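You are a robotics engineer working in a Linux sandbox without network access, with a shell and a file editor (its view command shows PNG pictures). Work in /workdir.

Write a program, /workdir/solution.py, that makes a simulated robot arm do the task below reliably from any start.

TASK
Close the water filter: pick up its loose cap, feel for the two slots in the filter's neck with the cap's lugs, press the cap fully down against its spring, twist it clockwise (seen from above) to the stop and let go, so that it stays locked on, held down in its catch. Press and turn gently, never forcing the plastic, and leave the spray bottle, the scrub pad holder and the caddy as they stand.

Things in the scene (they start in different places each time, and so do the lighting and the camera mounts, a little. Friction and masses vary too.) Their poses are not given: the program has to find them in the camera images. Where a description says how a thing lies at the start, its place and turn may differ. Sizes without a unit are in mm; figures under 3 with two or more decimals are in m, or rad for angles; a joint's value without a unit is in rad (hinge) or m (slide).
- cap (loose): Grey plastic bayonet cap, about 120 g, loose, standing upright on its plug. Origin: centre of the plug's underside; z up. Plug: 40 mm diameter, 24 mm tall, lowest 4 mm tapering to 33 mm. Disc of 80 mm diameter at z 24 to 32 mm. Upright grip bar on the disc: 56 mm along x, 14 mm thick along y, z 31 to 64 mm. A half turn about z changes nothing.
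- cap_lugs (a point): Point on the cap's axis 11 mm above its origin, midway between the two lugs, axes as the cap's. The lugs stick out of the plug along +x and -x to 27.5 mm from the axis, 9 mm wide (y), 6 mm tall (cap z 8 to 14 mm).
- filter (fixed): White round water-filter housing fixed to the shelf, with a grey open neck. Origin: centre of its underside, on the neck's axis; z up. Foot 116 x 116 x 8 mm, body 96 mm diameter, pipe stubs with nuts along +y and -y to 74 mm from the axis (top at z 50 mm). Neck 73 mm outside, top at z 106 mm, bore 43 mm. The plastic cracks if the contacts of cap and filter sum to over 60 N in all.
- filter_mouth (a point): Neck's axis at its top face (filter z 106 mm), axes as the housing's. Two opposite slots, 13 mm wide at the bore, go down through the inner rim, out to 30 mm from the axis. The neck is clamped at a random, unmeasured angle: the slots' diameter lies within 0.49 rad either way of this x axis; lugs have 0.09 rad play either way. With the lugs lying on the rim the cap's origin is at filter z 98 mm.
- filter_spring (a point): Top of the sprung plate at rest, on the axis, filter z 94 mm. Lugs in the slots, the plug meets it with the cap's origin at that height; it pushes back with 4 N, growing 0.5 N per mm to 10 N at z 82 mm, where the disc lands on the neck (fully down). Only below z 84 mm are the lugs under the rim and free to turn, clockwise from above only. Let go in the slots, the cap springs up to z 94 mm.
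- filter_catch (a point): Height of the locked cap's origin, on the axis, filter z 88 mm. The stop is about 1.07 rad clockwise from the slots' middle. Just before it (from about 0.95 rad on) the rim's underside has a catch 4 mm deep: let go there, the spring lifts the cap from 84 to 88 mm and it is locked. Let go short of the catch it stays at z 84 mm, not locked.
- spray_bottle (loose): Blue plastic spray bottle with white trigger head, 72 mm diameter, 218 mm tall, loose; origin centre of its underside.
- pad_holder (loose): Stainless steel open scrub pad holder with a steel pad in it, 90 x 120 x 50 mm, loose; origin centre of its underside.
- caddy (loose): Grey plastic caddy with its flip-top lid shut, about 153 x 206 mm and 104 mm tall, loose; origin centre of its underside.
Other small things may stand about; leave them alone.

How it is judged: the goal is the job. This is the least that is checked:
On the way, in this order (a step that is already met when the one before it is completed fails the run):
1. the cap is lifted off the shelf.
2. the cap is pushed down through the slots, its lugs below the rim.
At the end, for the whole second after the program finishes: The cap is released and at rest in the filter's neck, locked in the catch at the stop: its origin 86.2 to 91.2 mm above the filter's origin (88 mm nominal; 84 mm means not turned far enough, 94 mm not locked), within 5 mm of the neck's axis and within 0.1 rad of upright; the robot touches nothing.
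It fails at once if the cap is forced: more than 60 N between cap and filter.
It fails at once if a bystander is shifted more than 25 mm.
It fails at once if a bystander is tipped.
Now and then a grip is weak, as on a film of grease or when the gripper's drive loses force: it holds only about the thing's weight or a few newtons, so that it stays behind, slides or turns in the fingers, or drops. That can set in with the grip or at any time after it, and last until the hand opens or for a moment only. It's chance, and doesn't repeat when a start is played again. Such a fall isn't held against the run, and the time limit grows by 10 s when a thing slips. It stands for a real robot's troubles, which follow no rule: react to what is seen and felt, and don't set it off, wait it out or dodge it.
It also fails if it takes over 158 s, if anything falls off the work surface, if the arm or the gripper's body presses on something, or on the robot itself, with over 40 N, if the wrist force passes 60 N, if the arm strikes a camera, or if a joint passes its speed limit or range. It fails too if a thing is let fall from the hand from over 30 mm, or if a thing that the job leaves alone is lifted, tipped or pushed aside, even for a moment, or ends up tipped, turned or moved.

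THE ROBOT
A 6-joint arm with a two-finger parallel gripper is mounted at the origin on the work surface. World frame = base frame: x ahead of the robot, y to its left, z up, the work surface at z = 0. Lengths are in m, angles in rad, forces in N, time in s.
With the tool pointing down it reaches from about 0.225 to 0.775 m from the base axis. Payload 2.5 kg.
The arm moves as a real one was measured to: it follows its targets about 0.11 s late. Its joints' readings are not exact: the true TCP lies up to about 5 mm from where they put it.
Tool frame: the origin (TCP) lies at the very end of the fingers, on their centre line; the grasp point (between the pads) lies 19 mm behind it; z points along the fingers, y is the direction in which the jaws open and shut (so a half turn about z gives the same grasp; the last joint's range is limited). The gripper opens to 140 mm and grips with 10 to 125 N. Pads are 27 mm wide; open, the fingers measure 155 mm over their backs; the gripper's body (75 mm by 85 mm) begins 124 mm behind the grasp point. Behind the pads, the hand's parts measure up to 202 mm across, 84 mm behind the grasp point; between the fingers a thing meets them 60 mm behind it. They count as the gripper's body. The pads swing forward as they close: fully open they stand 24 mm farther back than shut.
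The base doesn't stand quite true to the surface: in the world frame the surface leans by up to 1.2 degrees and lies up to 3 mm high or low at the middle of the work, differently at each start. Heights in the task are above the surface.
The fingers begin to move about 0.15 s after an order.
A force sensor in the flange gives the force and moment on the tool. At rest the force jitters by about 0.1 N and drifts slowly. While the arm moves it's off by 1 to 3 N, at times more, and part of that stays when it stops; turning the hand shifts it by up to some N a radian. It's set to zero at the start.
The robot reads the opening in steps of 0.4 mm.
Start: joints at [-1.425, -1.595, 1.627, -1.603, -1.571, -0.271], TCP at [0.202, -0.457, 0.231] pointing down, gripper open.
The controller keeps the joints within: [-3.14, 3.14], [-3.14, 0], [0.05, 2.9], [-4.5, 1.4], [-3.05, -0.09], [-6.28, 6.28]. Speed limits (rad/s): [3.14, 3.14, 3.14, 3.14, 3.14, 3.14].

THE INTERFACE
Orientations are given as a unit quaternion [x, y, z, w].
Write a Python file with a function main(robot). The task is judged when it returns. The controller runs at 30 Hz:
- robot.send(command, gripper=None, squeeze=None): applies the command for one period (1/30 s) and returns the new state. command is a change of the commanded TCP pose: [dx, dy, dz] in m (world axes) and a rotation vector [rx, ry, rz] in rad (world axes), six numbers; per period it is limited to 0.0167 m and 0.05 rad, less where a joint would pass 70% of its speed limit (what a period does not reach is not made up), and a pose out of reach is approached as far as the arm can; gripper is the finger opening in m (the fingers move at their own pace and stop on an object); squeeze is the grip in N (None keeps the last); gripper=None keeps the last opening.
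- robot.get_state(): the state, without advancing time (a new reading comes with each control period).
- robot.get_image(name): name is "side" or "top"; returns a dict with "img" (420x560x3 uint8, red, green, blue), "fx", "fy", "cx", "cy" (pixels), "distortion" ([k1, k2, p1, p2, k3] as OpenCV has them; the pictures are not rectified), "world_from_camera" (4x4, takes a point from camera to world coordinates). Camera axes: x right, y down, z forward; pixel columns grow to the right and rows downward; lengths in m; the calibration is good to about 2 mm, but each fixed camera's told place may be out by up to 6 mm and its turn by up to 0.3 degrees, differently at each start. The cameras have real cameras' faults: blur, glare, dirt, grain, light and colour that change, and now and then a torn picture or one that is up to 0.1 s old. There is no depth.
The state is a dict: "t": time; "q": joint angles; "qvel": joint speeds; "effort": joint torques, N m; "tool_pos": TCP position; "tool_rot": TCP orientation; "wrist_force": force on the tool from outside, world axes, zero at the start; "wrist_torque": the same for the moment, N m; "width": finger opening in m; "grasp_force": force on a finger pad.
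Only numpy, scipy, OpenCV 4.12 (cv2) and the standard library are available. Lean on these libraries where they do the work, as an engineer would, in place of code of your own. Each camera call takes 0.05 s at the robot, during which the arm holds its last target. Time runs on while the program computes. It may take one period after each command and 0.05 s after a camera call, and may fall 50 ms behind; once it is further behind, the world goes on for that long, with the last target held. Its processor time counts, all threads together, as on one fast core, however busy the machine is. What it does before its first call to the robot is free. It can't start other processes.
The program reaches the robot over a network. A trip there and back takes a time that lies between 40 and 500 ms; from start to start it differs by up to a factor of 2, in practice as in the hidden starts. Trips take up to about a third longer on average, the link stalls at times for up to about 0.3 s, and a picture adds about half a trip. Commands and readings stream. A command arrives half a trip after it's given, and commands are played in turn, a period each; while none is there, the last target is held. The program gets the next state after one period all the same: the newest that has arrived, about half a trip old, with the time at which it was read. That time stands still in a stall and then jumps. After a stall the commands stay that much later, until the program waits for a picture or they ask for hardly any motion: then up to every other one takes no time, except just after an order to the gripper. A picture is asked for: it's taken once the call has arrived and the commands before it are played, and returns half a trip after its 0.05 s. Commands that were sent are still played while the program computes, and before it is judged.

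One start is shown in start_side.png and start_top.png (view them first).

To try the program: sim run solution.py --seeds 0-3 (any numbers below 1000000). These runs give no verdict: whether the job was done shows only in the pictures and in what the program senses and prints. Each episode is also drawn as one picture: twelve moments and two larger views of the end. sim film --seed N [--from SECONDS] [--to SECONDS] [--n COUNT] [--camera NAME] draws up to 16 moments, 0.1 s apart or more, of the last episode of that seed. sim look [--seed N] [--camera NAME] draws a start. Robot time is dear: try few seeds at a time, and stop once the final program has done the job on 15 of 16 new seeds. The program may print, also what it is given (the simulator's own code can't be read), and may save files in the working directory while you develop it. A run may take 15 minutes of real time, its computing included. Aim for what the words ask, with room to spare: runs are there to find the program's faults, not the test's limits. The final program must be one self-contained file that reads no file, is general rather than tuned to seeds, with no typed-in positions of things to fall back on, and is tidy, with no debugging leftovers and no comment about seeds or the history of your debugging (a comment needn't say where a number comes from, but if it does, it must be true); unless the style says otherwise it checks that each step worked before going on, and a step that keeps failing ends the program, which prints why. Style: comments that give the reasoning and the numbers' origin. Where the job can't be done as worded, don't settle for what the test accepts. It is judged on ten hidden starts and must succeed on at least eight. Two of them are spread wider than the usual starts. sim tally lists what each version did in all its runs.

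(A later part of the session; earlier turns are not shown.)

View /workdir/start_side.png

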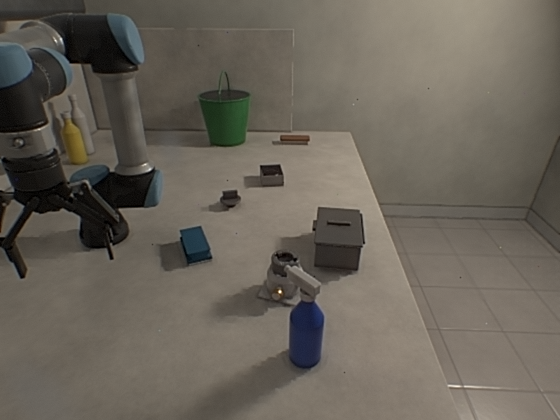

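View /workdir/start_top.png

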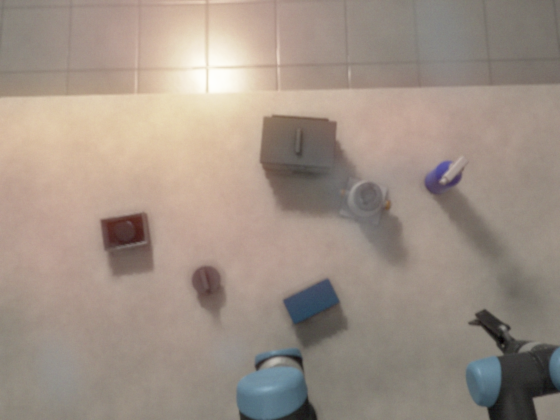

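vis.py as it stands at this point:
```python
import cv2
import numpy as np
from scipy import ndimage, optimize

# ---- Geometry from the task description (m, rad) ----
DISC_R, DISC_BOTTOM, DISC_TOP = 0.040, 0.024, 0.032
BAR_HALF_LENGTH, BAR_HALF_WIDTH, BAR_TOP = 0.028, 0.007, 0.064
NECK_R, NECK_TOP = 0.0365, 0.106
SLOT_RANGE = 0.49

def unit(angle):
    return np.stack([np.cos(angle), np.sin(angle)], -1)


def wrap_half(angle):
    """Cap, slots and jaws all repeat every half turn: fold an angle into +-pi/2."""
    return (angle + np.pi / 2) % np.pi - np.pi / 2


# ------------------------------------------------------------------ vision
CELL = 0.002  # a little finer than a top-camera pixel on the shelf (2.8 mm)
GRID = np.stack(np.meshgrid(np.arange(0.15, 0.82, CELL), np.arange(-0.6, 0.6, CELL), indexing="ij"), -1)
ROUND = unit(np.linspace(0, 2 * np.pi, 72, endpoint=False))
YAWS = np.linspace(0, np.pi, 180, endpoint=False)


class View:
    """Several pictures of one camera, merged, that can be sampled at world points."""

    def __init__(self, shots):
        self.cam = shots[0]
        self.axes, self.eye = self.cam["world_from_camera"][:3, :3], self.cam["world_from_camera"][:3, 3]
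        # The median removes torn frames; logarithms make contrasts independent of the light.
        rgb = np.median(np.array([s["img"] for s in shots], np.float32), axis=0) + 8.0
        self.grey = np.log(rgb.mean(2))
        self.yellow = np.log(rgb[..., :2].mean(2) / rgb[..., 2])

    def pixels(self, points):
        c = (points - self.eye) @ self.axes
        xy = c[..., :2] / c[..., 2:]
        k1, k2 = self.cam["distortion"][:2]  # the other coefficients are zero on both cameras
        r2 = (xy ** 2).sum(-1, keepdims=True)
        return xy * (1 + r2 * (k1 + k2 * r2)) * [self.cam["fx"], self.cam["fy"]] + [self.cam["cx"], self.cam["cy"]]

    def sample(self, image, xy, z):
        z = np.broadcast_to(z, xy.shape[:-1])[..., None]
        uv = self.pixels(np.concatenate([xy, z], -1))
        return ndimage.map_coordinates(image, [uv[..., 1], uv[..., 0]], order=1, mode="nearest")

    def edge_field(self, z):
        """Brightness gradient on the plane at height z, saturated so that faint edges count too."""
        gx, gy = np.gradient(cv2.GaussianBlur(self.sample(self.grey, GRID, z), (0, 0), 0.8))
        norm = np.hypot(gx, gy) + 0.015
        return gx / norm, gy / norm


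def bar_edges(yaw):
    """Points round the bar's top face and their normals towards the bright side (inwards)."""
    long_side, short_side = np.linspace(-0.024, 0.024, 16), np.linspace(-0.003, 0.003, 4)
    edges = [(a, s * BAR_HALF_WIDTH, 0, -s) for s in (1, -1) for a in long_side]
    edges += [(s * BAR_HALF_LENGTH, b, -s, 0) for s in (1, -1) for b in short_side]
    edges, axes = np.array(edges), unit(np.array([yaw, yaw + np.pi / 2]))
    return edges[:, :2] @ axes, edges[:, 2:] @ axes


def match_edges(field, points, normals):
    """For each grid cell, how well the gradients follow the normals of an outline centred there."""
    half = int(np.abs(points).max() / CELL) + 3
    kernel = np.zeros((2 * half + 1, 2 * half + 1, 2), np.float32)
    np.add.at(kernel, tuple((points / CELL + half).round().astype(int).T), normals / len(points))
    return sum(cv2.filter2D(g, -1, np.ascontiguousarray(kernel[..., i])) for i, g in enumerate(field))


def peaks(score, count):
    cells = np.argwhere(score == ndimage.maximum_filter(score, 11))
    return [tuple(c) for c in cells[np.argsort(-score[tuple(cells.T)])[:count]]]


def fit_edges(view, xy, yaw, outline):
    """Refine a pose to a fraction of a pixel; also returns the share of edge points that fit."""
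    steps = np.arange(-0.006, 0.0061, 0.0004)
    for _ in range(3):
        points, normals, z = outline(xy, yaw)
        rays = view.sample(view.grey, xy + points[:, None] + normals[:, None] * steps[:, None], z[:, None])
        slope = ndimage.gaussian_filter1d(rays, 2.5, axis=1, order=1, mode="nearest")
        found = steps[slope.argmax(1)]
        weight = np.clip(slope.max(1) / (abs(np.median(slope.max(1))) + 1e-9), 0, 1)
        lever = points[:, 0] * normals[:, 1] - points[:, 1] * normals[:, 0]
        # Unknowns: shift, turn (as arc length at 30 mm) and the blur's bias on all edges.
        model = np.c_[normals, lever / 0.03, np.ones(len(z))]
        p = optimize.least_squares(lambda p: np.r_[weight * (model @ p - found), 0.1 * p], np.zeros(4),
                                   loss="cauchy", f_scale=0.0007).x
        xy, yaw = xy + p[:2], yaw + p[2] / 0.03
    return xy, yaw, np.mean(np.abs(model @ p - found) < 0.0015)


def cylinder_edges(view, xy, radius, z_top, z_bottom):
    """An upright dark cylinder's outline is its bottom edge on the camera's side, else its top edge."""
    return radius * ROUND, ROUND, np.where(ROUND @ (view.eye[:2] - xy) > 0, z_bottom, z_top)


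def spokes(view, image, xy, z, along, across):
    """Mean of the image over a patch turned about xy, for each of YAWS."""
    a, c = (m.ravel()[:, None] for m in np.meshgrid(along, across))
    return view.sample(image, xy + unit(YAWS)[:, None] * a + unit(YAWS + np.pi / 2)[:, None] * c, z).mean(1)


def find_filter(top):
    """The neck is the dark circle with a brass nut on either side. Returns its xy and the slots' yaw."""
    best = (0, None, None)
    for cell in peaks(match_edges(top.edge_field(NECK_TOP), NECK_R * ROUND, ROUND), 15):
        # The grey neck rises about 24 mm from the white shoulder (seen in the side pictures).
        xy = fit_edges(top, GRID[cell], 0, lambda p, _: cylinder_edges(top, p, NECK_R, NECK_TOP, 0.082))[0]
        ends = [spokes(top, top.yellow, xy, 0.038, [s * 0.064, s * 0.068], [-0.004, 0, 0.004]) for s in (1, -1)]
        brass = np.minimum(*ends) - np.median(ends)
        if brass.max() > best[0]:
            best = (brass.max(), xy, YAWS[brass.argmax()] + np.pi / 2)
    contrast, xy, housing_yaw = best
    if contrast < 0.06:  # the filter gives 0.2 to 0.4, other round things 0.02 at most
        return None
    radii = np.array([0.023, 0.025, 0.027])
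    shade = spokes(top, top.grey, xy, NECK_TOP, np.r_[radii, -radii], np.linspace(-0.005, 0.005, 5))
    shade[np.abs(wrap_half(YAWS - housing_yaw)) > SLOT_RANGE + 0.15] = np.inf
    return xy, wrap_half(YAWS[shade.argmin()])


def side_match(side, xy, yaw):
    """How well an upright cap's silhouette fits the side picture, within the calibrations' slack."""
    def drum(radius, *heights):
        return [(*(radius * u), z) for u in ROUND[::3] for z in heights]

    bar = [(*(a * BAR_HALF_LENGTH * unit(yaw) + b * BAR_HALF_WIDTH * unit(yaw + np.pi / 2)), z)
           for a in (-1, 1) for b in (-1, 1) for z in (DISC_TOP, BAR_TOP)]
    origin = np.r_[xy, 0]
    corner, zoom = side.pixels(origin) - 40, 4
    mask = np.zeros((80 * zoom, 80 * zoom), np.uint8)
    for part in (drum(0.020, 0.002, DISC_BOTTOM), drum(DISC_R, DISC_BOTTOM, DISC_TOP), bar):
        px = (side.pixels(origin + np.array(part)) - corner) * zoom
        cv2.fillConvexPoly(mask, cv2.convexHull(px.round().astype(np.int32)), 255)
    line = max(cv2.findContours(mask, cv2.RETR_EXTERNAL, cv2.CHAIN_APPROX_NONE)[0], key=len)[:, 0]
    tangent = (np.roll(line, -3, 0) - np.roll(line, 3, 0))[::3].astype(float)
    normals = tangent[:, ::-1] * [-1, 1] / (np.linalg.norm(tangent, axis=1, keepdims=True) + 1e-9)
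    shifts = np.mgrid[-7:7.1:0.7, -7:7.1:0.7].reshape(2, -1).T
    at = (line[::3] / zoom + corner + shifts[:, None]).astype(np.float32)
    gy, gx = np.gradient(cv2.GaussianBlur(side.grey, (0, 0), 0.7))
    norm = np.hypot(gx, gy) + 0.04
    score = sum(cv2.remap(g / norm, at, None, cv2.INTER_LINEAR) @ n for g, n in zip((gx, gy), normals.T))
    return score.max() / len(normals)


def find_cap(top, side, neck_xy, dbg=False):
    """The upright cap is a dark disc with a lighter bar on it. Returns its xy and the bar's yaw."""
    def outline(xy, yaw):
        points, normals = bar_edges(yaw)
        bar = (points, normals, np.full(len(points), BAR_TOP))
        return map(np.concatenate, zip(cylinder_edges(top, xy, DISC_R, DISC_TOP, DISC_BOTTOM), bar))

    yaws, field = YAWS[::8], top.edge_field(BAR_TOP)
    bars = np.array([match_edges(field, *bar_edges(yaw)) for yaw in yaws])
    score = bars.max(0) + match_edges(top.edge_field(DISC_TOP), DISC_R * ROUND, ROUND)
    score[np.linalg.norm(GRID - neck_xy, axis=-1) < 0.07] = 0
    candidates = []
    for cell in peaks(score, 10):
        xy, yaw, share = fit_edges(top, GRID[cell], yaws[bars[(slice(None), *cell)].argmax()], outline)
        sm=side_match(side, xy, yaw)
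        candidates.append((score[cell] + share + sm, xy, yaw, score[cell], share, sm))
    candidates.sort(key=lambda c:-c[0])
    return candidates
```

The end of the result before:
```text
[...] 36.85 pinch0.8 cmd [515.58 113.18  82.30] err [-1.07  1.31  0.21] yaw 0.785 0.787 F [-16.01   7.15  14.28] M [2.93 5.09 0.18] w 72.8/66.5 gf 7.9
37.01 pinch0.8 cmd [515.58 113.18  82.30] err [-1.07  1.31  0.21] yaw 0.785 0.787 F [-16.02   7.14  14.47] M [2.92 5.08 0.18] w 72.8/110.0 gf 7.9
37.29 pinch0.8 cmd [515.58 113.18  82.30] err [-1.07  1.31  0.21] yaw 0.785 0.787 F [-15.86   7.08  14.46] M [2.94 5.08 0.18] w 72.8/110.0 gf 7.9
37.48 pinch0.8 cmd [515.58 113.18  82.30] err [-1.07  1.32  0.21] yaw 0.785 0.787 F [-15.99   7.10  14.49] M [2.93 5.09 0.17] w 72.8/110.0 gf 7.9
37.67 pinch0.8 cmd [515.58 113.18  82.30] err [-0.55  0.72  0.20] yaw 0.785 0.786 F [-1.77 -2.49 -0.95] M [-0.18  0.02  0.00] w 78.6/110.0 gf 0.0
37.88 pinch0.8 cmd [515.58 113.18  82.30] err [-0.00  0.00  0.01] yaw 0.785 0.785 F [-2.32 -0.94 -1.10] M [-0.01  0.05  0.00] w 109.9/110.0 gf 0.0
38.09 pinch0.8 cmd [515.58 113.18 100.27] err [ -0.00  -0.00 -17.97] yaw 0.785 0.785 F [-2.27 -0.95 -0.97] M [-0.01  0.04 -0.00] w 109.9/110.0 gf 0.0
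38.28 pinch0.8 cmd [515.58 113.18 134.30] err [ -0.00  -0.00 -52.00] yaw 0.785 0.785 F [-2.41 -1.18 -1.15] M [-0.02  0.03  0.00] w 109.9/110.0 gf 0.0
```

```bash
cd /workdir; python3 - <<'E'
v=open('vis.py').read()
body=v[v.index('def unit(angle)'):]
body=body.replace('''    """The neck is the dark circle with a brass nut on either side. Returns its xy and the slots' yaw."""''','''    """The neck is the dark circle with a brass nut on either side.

    Returns its xy, the slots' yaw (two dark spots in the rim) and the housing's yaw, or None.
    """''')
body=body.replace("    return xy, wrap_half(YAWS[shade.argmin()])","    return xy, YAWS[shade.argmin()], housing_yaw")
body=body.replace(", dbg=False","")
i=body.index("        sm=side_match")
body=body[:i]+'''        candidates.append((score[cell] + share + side_match(side, xy, yaw), xy, yaw))
    return max(candidates, key=lambda c: c[0])
'''
body=body.replace("Returns its xy and the bar's yaw.","Returns the best match's score, xy and yaw.")
head='''"""Close the water filter's bayonet cap.

The cameras find the cap, the neck and the slots, but camera and arm errors add up to more than
the plug's 5 mm lead-in. So the empty fingers first measure the neck by touch, which also
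calibrates the top camera against the arm. The cap is then picked, felt into the slots, pressed,
turned to the stop and released, and its height is felt to confirm that it is locked.

Readings come back up to 0.7 s after a command and the arm is stiff. Every move into contact
therefore limits how far the command may run ahead of the last reading, which bounds the force
whatever the link does.
"""
from collections import deque

import cv2
import numpy as np
from scipy import ndimage, optimize
from scipy.spatial.transform import Rotation

# ---- Geometry from the task description (m, rad) ----
DISC_R, DISC_BOTTOM, DISC_TOP = 0.040, 0.024, 0.032
BAR_HALF_LENGTH, BAR_HALF_WIDTH, BAR_TOP = 0.028, 0.007, 0.064
NECK_R, NECK_TOP = 0.0365, 0.106
SLOT_RANGE, SLOT_PLAY, STOP_ANGLE = 0.49, 0.09, 1.07
# Heights of the cap's origin above the filter's.
ON_RIM, ON_SPRING, LOCKED, UNDER_RIM, FULLY_DOWN = 0.098, 0.094, 0.088, 0.084, 0.082

# ---- The robot ----
DT = 1 / 30
SENSOR_LEVER = 0.38  # force sensor to the held cap's plug, from moments measured in contact
FINGER_GIVE = 0.055e-3  # m per N that a finger bends unseen by the width reading (measured)

# ---- Choices ----
LEAD = 0.0016  # times the measured 14 N/mm: a hard contact peaks at about 22 N
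FEELER = 0.034  # opening that clears the bar by 10 mm a side and still lands on disc or rim
GRIP_LIFT = 0.0018  # the fingertips swing about 1 mm forward as they close from FEELER
SQUEEZE = 22.0  # on 27 mm pads this yields at 0.6 N m, some 25 N at the lugs
HEIGHT_DOUBT = 0.013  # the shelf's lean and offset plus the arm's error
TRAVEL_Z = 0.27  # fingertips 50 mm above the spray bottle
CARRY = 0.132  # cap's underside above neck and caddy, even if it has sagged in the fingers


class Failure(Exception):
    """The job cannot be finished."""


class Setback(Exception):
    """A step did not work, but the job can be taken up again."""


'''
open('part_a.py','w').write(head+body)
E
cat > part_b.py <<'E'


def photograph(robot):
    return View([robot.get_image("top") for _ in range(3)]), View([robot.get_image("side")])


# ------------------------------------------------------------------ arm
class Arm:
    """Keeps the commanded pose (position and yaw; the tool always points down) and the last reading."""

    def __init__(self, robot):
        self.robot = robot
        self.state = robot.get_state()
        self.home = self.at.copy()
        self.pos, self.yaw = self.at.copy(), self.read_yaw()
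        self.zero = np.zeros(6)
        self.recent = deque([np.zeros(6)], maxlen=8)
        self.holding = False

    @property
    def at(self):
        return np.asarray(self.state["tool_pos"], float)

    @property
    def wrench(self):
        return np.mean(list(self.recent)[-2:], axis=0) - self.zero

    @property
    def push(self):
        return self.wrench[2]

    @property
    def twist(self):
        """Moment that resists a clockwise turn."""
        return self.wrench[5]

    @property
    def side_force(self):
        """Sideways force on the plug, taken from the moments: they drift far less than the forces."""
        return np.array([-self.wrench[4], self.wrench[3]]) / SENSOR_LEVER

    def read_yaw(self):
        x = Rotation.from_quat(self.state["tool_rot"]).apply([1, 0, 0])
        return np.arctan2(x[1], x[0])

    def yaw_error(self):
        """How far the reading is anticlockwise of the command."""
        return (self.read_yaw() - self.yaw + np.pi) % (2 * np.pi) - np.pi

    def nearest_yaw(self, yaw):
        """The equivalent grasp that is quickest to reach and leaves the last joint room for the twist."""
        options = wrap_half(yaw) + np.pi * np.arange(-1, 2)
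        options = options[(options > -3.8) & (options < 2.5)]
        return options[np.abs(options - self.yaw).argmin()]

    def step(self, shift=(0, 0, 0), turn=0.0, opening=None, squeeze=None):
        self.pos, self.yaw = self.pos + shift, self.yaw + turn
        self.state = self.robot.send([*shift, 0, 0, turn], opening, squeeze)
        self.recent.append(np.r_[self.state["wrist_force"], self.state["wrist_torque"]])
        if self.holding and self.state["width"] < BAR_HALF_WIDTH:
            self.holding = False
            raise Setback("the cap slipped out of the fingers")

    def wait(self, seconds):
        """Waits by the readings' clock, so that a stalled link doesn't cut the wait short."""
        for _ in range(round(seconds / DT / 2)):
            self.step()
        end = self.state["t"] + seconds / 2
        while self.state["t"] < end:
            self.step()

    def wait_for(self, condition, seconds=3.0):
        for _ in range(round(seconds / DT)):
            if condition():
                return True
            self.step()
        return False

    def move(self, pos, yaw=None, speed=0.35, turn_rate=1.4):
        """Straight line with a half-cosine profile; speed and turn_rate are the peaks."""
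        shift, turn = np.asarray(pos) - self.pos, 0.0 if yaw is None else yaw - self.yaw
        seconds = np.pi / 2 * max(np.linalg.norm(shift) / speed, abs(turn) / turn_rate, 0.15)
        for share in np.diff(-0.5 * np.cos(np.linspace(0, np.pi, int(seconds / DT) + 2))):
            self.step(shift * share, turn * share)

    def move_z(self, z, speed=0.25):
        self.move([*self.pos[:2], z], speed=speed)

    def settle(self):
        """Waits for a free move to arrive and zeroes the force sensor, whose offset shifts with every move."""
        if not self.wait_for(lambda: np.linalg.norm(self.at - self.pos) < 0.0003 and abs(self.yaw_error()) < 0.004):
            raise Failure("the arm did not reach its target; something is in its way")
        self.wait(0.35)
        self.zero = np.mean(self.recent, axis=0)

    def open(self, width):
        self.holding = False
        self.step(opening=width)
        if not self.wait_for(lambda: abs(self.state["width"] - width) < 0.002):
            raise Failure("the fingers did not open")

    def sink(self, lead=LEAD):
        """This period's step down, fading to nothing as the command gets `lead` below the reading."""
        return -np.clip(lead - (self.at[2] - self.pos[2]), 0, 0.5 * lead) * DT / 0.12

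    def give_way(self):
        """This period's sideways step away from a side load; the gain is low enough for 0.7 s of delay."""
        force = self.side_force
        size = np.linalg.norm(force)
        return force / (size + 1e-9) * np.clip(size - 1.0, 0, 12) * 0.15e-3 * DT

    def feel_down(self, lowest):
        """Lowers the fingertips until they touch; returns that height, or None if nothing is there."""
        self.settle()
        while self.at[2] > lowest:
            if self.push > 4.0:  # clear of the sensor's error in slow motion
                return self.at[2]
            self.step((0, 0, self.sink()))
        return None


# ------------------------------------------------------------------ the job
class Job:
    def __init__(self, robot):
        self.robot, self.arm = robot, Arm(robot)
        self.seen_neck = self.neck = None  # the neck's axis by the camera and by touch
        self.neck_z = None  # tool height at which the fingertips, FEELER apart, touch the neck's top
        self.slot_yaw = self.housing_yaw = None

    def say(self, text):
        print(f"{self.arm.state['t']:6.1f} s  {text}")

    def tool_z(self, height):
        """Tool height that puts the gripped cap's origin at `height` above the filter's."""
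        return self.neck_z - NECK_TOP + height + DISC_TOP + GRIP_LIFT

    def cap_height(self):
        return self.arm.at[2] - self.tool_z(0)

    def look(self):
        """Finds the cap and, the first time, the filter. The arm must be at home, out of the view."""
        for last_try in (False, False, True):
            top, side = photograph(self.robot)
            if self.seen_neck is None:
                found = find_filter(top)
                if found is None:
                    continue
                self.seen_neck, self.slot_yaw, self.housing_yaw = found
            score, xy, yaw = find_cap(top, side, self.seen_neck)
            self.say(f"best match for the cap at {xy.round(3)}, score {score:.2f}")
            # The cap scores 2.3 to 3.2, or about 2 in deep shadow; other things seldom reach 2.
            if score > (1.95 if last_try else 2.25):
                return xy, yaw
        raise Failure("no filter in sight" if self.seen_neck is None else "no upright cap in sight")

    def pinch_neck(self):
        """Closes the jaws lightly on the fixed neck; returns its axis, corrected along the jaws."""
        arm = self.arm
        arm.settle()
        for width in np.arange(arm.state["width"], 2 * NECK_R - 0.008, -0.035 * DT):
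            arm.step(opening=width, squeeze=10)
        if not arm.wait_for(lambda: arm.state["grasp_force"] > 3):
            raise Failure("the neck is not where the camera shows it")
        arm.wait(0.9)
        jaws = unit(arm.yaw + np.pi / 2)
        force = arm.wrench[:2] @ jaws
        # The nearer finger touches first and stalls both; the side force tells which one it is.
        bend = FINGER_GIVE * (arm.state["grasp_force"] + abs(force) / 2)
        off_centre = np.sign(force) * (arm.state["width"] / 2 - NECK_R + bend)
        return arm.pos[:2] + jaws * ((arm.at - arm.pos)[:2] @ jaws + off_centre)

    def measure_neck(self):
        arm, wide = self.arm, 0.120  # 23 mm a side: more than camera and arm errors together
        arm.step(opening=FEELER)
        arm.move_z(TRAVEL_Z)
        arm.move([*self.seen_neck, TRAVEL_Z], -np.pi / 4)
        arm.move_z(NECK_TOP + HEIGHT_DOUBT)
        self.neck_z = arm.feel_down(NECK_TOP - HEIGHT_DOUBT - 0.005)
        if self.neck_z is None:
            raise Failure("the neck is not where the camera shows it")
        arm.move_z(self.neck_z + 0.004)
        self.neck = self.seen_neck
        # At the neck's diameter the pads stand about 5 mm back, so they overlap it by about 11 mm.
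        for yaw in (-np.pi / 4, -3 * np.pi / 4):
            arm.step(opening=wide)
            arm.wait(0.5)
            arm.move([*self.neck, self.neck_z - 0.016], yaw, speed=0.1)
            self.neck = self.pinch_neck()
        arm.step(opening=0.095)
        arm.move([*self.neck, arm.pos[2]])
        arm.move_z(self.tool_z(CARRY))
        self.say(f"neck felt at {self.neck.round(4)}, {(1000 * (self.neck - self.seen_neck)).round(1)} mm "
                 f"from where it was seen; top at {self.neck_z:.4f}")

    def grip(self, disc_z):
        """Grips the bar with the fingertips just above the disc, where they back up the pads' friction."""
        arm = self.arm
        arm.move_z(disc_z + GRIP_LIFT)
        for width in np.arange(FEELER, 0.008, -0.04 * DT):
            arm.step(opening=width, squeeze=SQUEEZE)
        arm.step(opening=0.0)
        arm.wait_for(lambda: arm.state["width"] < 2 * BAR_HALF_WIDTH + 0.002, 2.0)
        arm.wait(0.3)
        if abs(arm.state["width"] - 2 * BAR_HALF_WIDTH) > 0.003:
            raise Setback(f"the fingers closed to {1000 * arm.state['width']:.0f} mm, not on the bar")
        arm.holding = True

    def fetch_cap(self, seen_xy, yaw):
        """Picks the cap off the shelf and brings it over the neck, lugs in line with the slots as seen."""
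        arm = self.arm
        xy = seen_xy + self.neck - self.seen_neck
        arm.step(opening=FEELER)
        arm.move([*xy, arm.pos[2]], arm.nearest_yaw(yaw))
        arm.move_z(DISC_TOP + HEIGHT_DOUBT)
        disc_z = arm.feel_down(DISC_TOP - HEIGHT_DOUBT - 0.005)
        if disc_z is None:
            raise Setback("the cap is not where the camera shows it")
        self.grip(disc_z)
        self.say(f"cap gripped, disc at {disc_z:.4f}")
        arm.move_z(self.tool_z(CARRY), speed=0.15)
        arm.move([*self.neck, arm.pos[2]], arm.nearest_yaw(self.slot_yaw), speed=0.2)
        arm.settle()

    def press(self):
        """Lowers the cap, giving way sideways, until something solid stops it.

        Returns whether it came down against the spring, whose steady 4 to 10 N marks the last
        12 mm however the cap sits in the fingers.
        """
        arm, trace = self.arm, []
        solid = 13.0  # more than the spring ever gives, with room for the sensor's error
        while self.cap_height() > FULLY_DOWN - 0.006:
            trace.append((arm.at[2], arm.push))
            last = np.array(trace[-36:])
            if len(last) == 36 and np.ptp(last[:, 0]) < 0.0003 and last[:, 1].min() > solid - 2:
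                z, force = np.array(trace).T
                before = force[(z > arm.at[2] + 0.002) & (z < arm.at[2] + 0.006)]
                return len(before) > 0 and np.percentile(before, 20) > 4.0
            if len(trace) * DT > 35:
                raise Setback("the cap does not come to rest")
            if arm.push > solid:
                down = max(arm.push - solid - 4, 0) * 0.04e-3 * DT
            else:
                down = arm.sink(2.5 * LEAD if self.cap_height() > NECK_TOP + 0.006 else LEAD)
            arm.step((*arm.give_way(), down))
        raise Setback("the cap met no stop")

    def turn_about_neck(self, turn, rise):
        """One period of turning about the neck's axis, which the hand may be a little off."""
        arm = self.arm
        x, y = arm.pos[:2] - self.neck
        arm.step((*(turn * np.array([-y, x]) + arm.give_way()), rise), turn)

    def hold_force(self, newtons):
        """This period's vertical step towards a downward force."""
        return np.clip(self.arm.push - newtons, -10, 20) * 0.035e-3 * DT

    def sweep_for_slots(self, goal):
        """Slides the lugs lightly over the rim towards yaw `goal`; True if they drop."""
        arm = self.arm
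        rim_z = arm.at[2]
        while abs(goal - arm.yaw) > 0.01:
            if arm.push < 2.5 or arm.at[2] < rim_z - 0.0008:
                return True
            # 0.12 rad at most is under way when the drop is felt: less than the slots' 0.18 rad of play.
            speed = 0.17 if abs(arm.yaw_error()) < 0.12 else 0.0
            self.turn_about_neck(np.sign(goal - arm.yaw) * speed * DT, self.hold_force(9.0))
        return False

    def seat(self):
        """Works the cap down through the slots until its disc lies on the neck."""
        arm = self.arm
        start, along = arm.yaw, unit(arm.yaw)
        middle = start + wrap_half(self.housing_yaw - start)
        sweeps = deque([start + 0.22, start - 0.22, middle - SLOT_RANGE - 0.1, middle + SLOT_RANGE + 0.1])
        # The grip centres the cap across the bar, so only its place along the bar is in doubt.
        hops = deque([0.005, -0.005, 0.010, -0.010])
        while not self.press():
            height = self.cap_height()
            self.say(f"cap stopped at {1000 * height:.1f} mm")
            if height < UNDER_RIM:
                break
            if abs(height - ON_RIM) < 0.003:
                while sweeps and not self.sweep_for_slots(sweeps[0]):
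                    sweeps.popleft()
                if not sweeps:
                    raise Setback("the lugs found no slots")
            elif ON_RIM < height < NECK_TOP + 0.003 and hops:
                arm.move_z(self.tool_z(NECK_TOP + 0.003))
                arm.move([*(self.neck + hops.popleft() * along), arm.pos[2]])
                arm.settle()
            else:
                raise Setback("the plug does not go into the neck")
        self.slot_yaw = arm.yaw
        self.say(f"cap fully down at {1000 * self.cap_height():.1f} mm, "
                 f"hand {(1000 * (arm.pos[:2] - self.neck)).round(1)} mm off the axis")

    def twist(self):
        """Turns the pressed cap clockwise until it meets the stop, then lets the spring lift it."""
        arm = self.arm
        while arm.twist < 0.3:
            turned = self.slot_yaw - arm.yaw
            if turned > STOP_ANGLE + SLOT_PLAY + 0.25 or arm.state["width"] > 2 * BAR_HALF_WIDTH + 0.004:
                raise Setback("the cap turns in the fingers")
            # Creep where a lug can meet something: leaving the slots, and nearing the stop.
            free = 2 * SLOT_PLAY < turned - arm.yaw_error() and turned < STOP_ANGLE - SLOT_PLAY - 0.04
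            lead = 0.25 if free else 0.06
            self.turn_about_neck(-np.clip((lead - arm.yaw_error()) / 0.12, 0, 0.35) * DT, self.hold_force(13.0))
        stop_yaw = arm.yaw + arm.yaw_error()
        self.say(f"stopped after {self.slot_yaw - stop_yaw:.2f} rad")
        arm.move(arm.pos, stop_yaw + 0.02)

    def release(self):
        """Eases the cap up until the neck takes the spring's load, then opens the fingers."""
        arm = self.arm
        while arm.holding and arm.push > 1.5 and self.cap_height() < ON_SPRING + 0.001:
            rise = np.clip(LEAD - (arm.pos[2] - arm.at[2]), 0, 0.5 * LEAD) * DT / 0.12
            arm.step((*arm.give_way(), rise))
        arm.open(FEELER)

    def probe(self, highest):
        """Feels the disc of a cap in the neck; returns the tool's height there and the cap's."""
        arm = self.arm
        arm.move([*self.neck, self.tool_z(highest)])
        disc_z = arm.feel_down(self.tool_z(FULLY_DOWN - 0.005))
        return disc_z, None if disc_z is None else disc_z + GRIP_LIFT - self.tool_z(0)

    def run(self):
        arm = self.arm
        cap = self.look()
        self.measure_neck()
        self.fetch_cap(*cap)
        self.seat()
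        self.twist()
        self.release()
        self.say(f"probe {self.probe(self.cap_height() + 0.002)}")
        arm.move_z(TRAVEL_Z)
        arm.settle()


def main(robot):
    try:
        Job(robot).run()
    except (Failure,Setback) as failure:
        print("Giving up:", failure)
E
cat > wrap.py <<'E'

# ---- development wrapper
import pickle, sys, os
_main = main
class _Rec:
    def __init__(s, r):
        s.r=r; s.L=[]; s.I=[]; st=r.get_state(); s.pos=np.array(st['tool_pos']); x=Rotation.from_quat(st['tool_rot']).apply([1,0,0]); s.yaw=np.arctan2(x[1],x[0]); s.g=.14
    def get_state(s): return s.r.get_state()
    def get_image(s,n):
        i=s.r.get_image(n); s.I.append((n,i)); return i
    def send(s,c,g=None,q=None):
        st=s.r.send(c,g,q); s.pos=s.pos+c[:3]; s.yaw+=c[5]
        if g is not None: s.g=g
        f=sys._getframe(2)
        while f.f_back and type(f.f_locals.get('self')).__name__!='Job': f=f.f_back
        s.L.append(dict(st,cmd=s.pos,cyaw=s.yaw,g=s.g,tag=f.f_code.co_name[:8])); return st
def main(robot):
    r=_Rec(robot)
    try: _main(r)
    finally:
        name='%06d'%(int(r.I[0][1]['img'].astype('i8').sum())%1000000)
        pickle.dump(r.L,open('logs/%s.pkl'%name,'wb')); pickle.dump(r.I,open('logs/%s.img'%name,'wb')); print('log',name)
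E
mkdir -p logs; cat part_a.py part_b.py > solution.py; cat solution.py wrap.py > dev.py; sim run dev.py --seeds 2-3
```

```text
seed 2: ran (78.13 s, 0.76 s of it while the program computed)
  peaks (forces smoothed over 0.04 s; joint_speed as a share of its limit): {'wrist_N': 25.42, 'joint_speed': 0.55}
  printed:
       0.0 s  best match for the cap at [0.532 0.224], score 2.88
      25.4 s  neck felt at [ 0.4049 -0.2372], [-2.4 -1.7] mm from where it was seen; top at 0.1033
      35.1 s  cap gripped, disc at 0.0363
      61.5 s  cap fully down at 82.0 mm, hand [ 2.5 -0.9] mm off the axis
      67.9 s  stopped after 1.06 rad
      74.5 s  probe (np.float64(0.11721639345552406), np.float64(0.08788661578232197))
    log 019081
seed 3: ran (88.01 s, 0.75 s of it while the program computed)
  peaks (forces smoothed over 0.04 s; joint_speed as a share of its limit): {'wrist_N': 21.87, 'joint_speed': 0.56}
  printed:
       0.0 s  best match for the cap at [ 0.472 -0.11 ], score 2.68
      28.8 s  neck felt at [0.5187 0.1199], [3.1 6.8] mm from where it was seen; top at 0.1048
      42.8 s  cap gripped, disc at 0.0288
      68.0 s  cap fully down at 82.4 mm, hand [-0.5  0. ] mm off the axis
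      76.4 s  stopped after 1.12 rad
      84.2 s  probe (np.float64(0.11933935270659851), np.float64(0.08854539283247015))
    log 953597
seed 2 drawn, picture: /workdir/pics/film_23_2.png
seed 3 drawn, picture: /workdir/pics/film_23_3.png
2 run
```

View /workdir/pics/film_23_2.png

```bash
cd /workdir; cat > plot.py <<'E'
import pickle,sys,numpy as np,cv2
from scipy.spatial.transform import Rotation as R
def plot(name):
    L=pickle.load(open('logs/%s.pkl'%name,'rb')); t=np.array([s['t'] for s in L]); A=lambda k:np.array([s[k] for s in L])
    W=1800;H=130
    def panel(ys,lo,hi,title):
        im=np.full((H,W,3),255,'u1'); X=((t-t[0])/(t[-1]-t[0])*(W-1))
        for k in range(0,200,5):
            x=int((k-t[0])/(t[-1]-t[0])*W); cv2.line(im,(x,0),(x,H),(225,)*3); cv2.putText(im,str(k),(x,H-2),0,.35,(90,)*3)
        y0=int((hi)/(hi-lo)*H); cv2.line(im,(0,y0),(W,y0),(200,)*3); cv2.line(im,(0,0),(W,0),(0,0,0))
        for y,c in zip(ys,((0,0,255),(0,160,0),(255,0,0))):
            cv2.polylines(im,[np.c_[X,((hi-y)/(hi-lo)*H).clip(0,H)].astype('i4')],False,c,1,cv2.LINE_AA)
        cv2.putText(im,f'{title} [{lo},{hi}]',(2,12),0,.45,(0,0,0)); return im
    p=panel([A('tool_pos')[:,2]*1e3,A('cmd')[:,2]*1e3],20,170,name+' z'); tags=A('tag')
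    for j,i in enumerate(np.flatnonzero(tags[1:]!=tags[:-1])+1): cv2.putText(p,tags[i],(int((t[i]-t[0])/(t[-1]-t[0])*W),25+12*(j%3)),0,.4,(200,0,200))
    return np.vstack([p,panel(A('wrist_force').T,-15,30,'F'),panel([A('wrist_torque')[:,2],A('cyaw')/5+.5],-.3,.9,'Mz,yaw/5'),panel([A('width')*1e3,A('grasp_force')],0,40,'w,gf')])
cv2.imwrite('pics/p.png',np.vstack([plot(n) for n in sys.argv[1:]]))
E
python3 plot.py 019081 953597
```

View /workdir/pics/p.png

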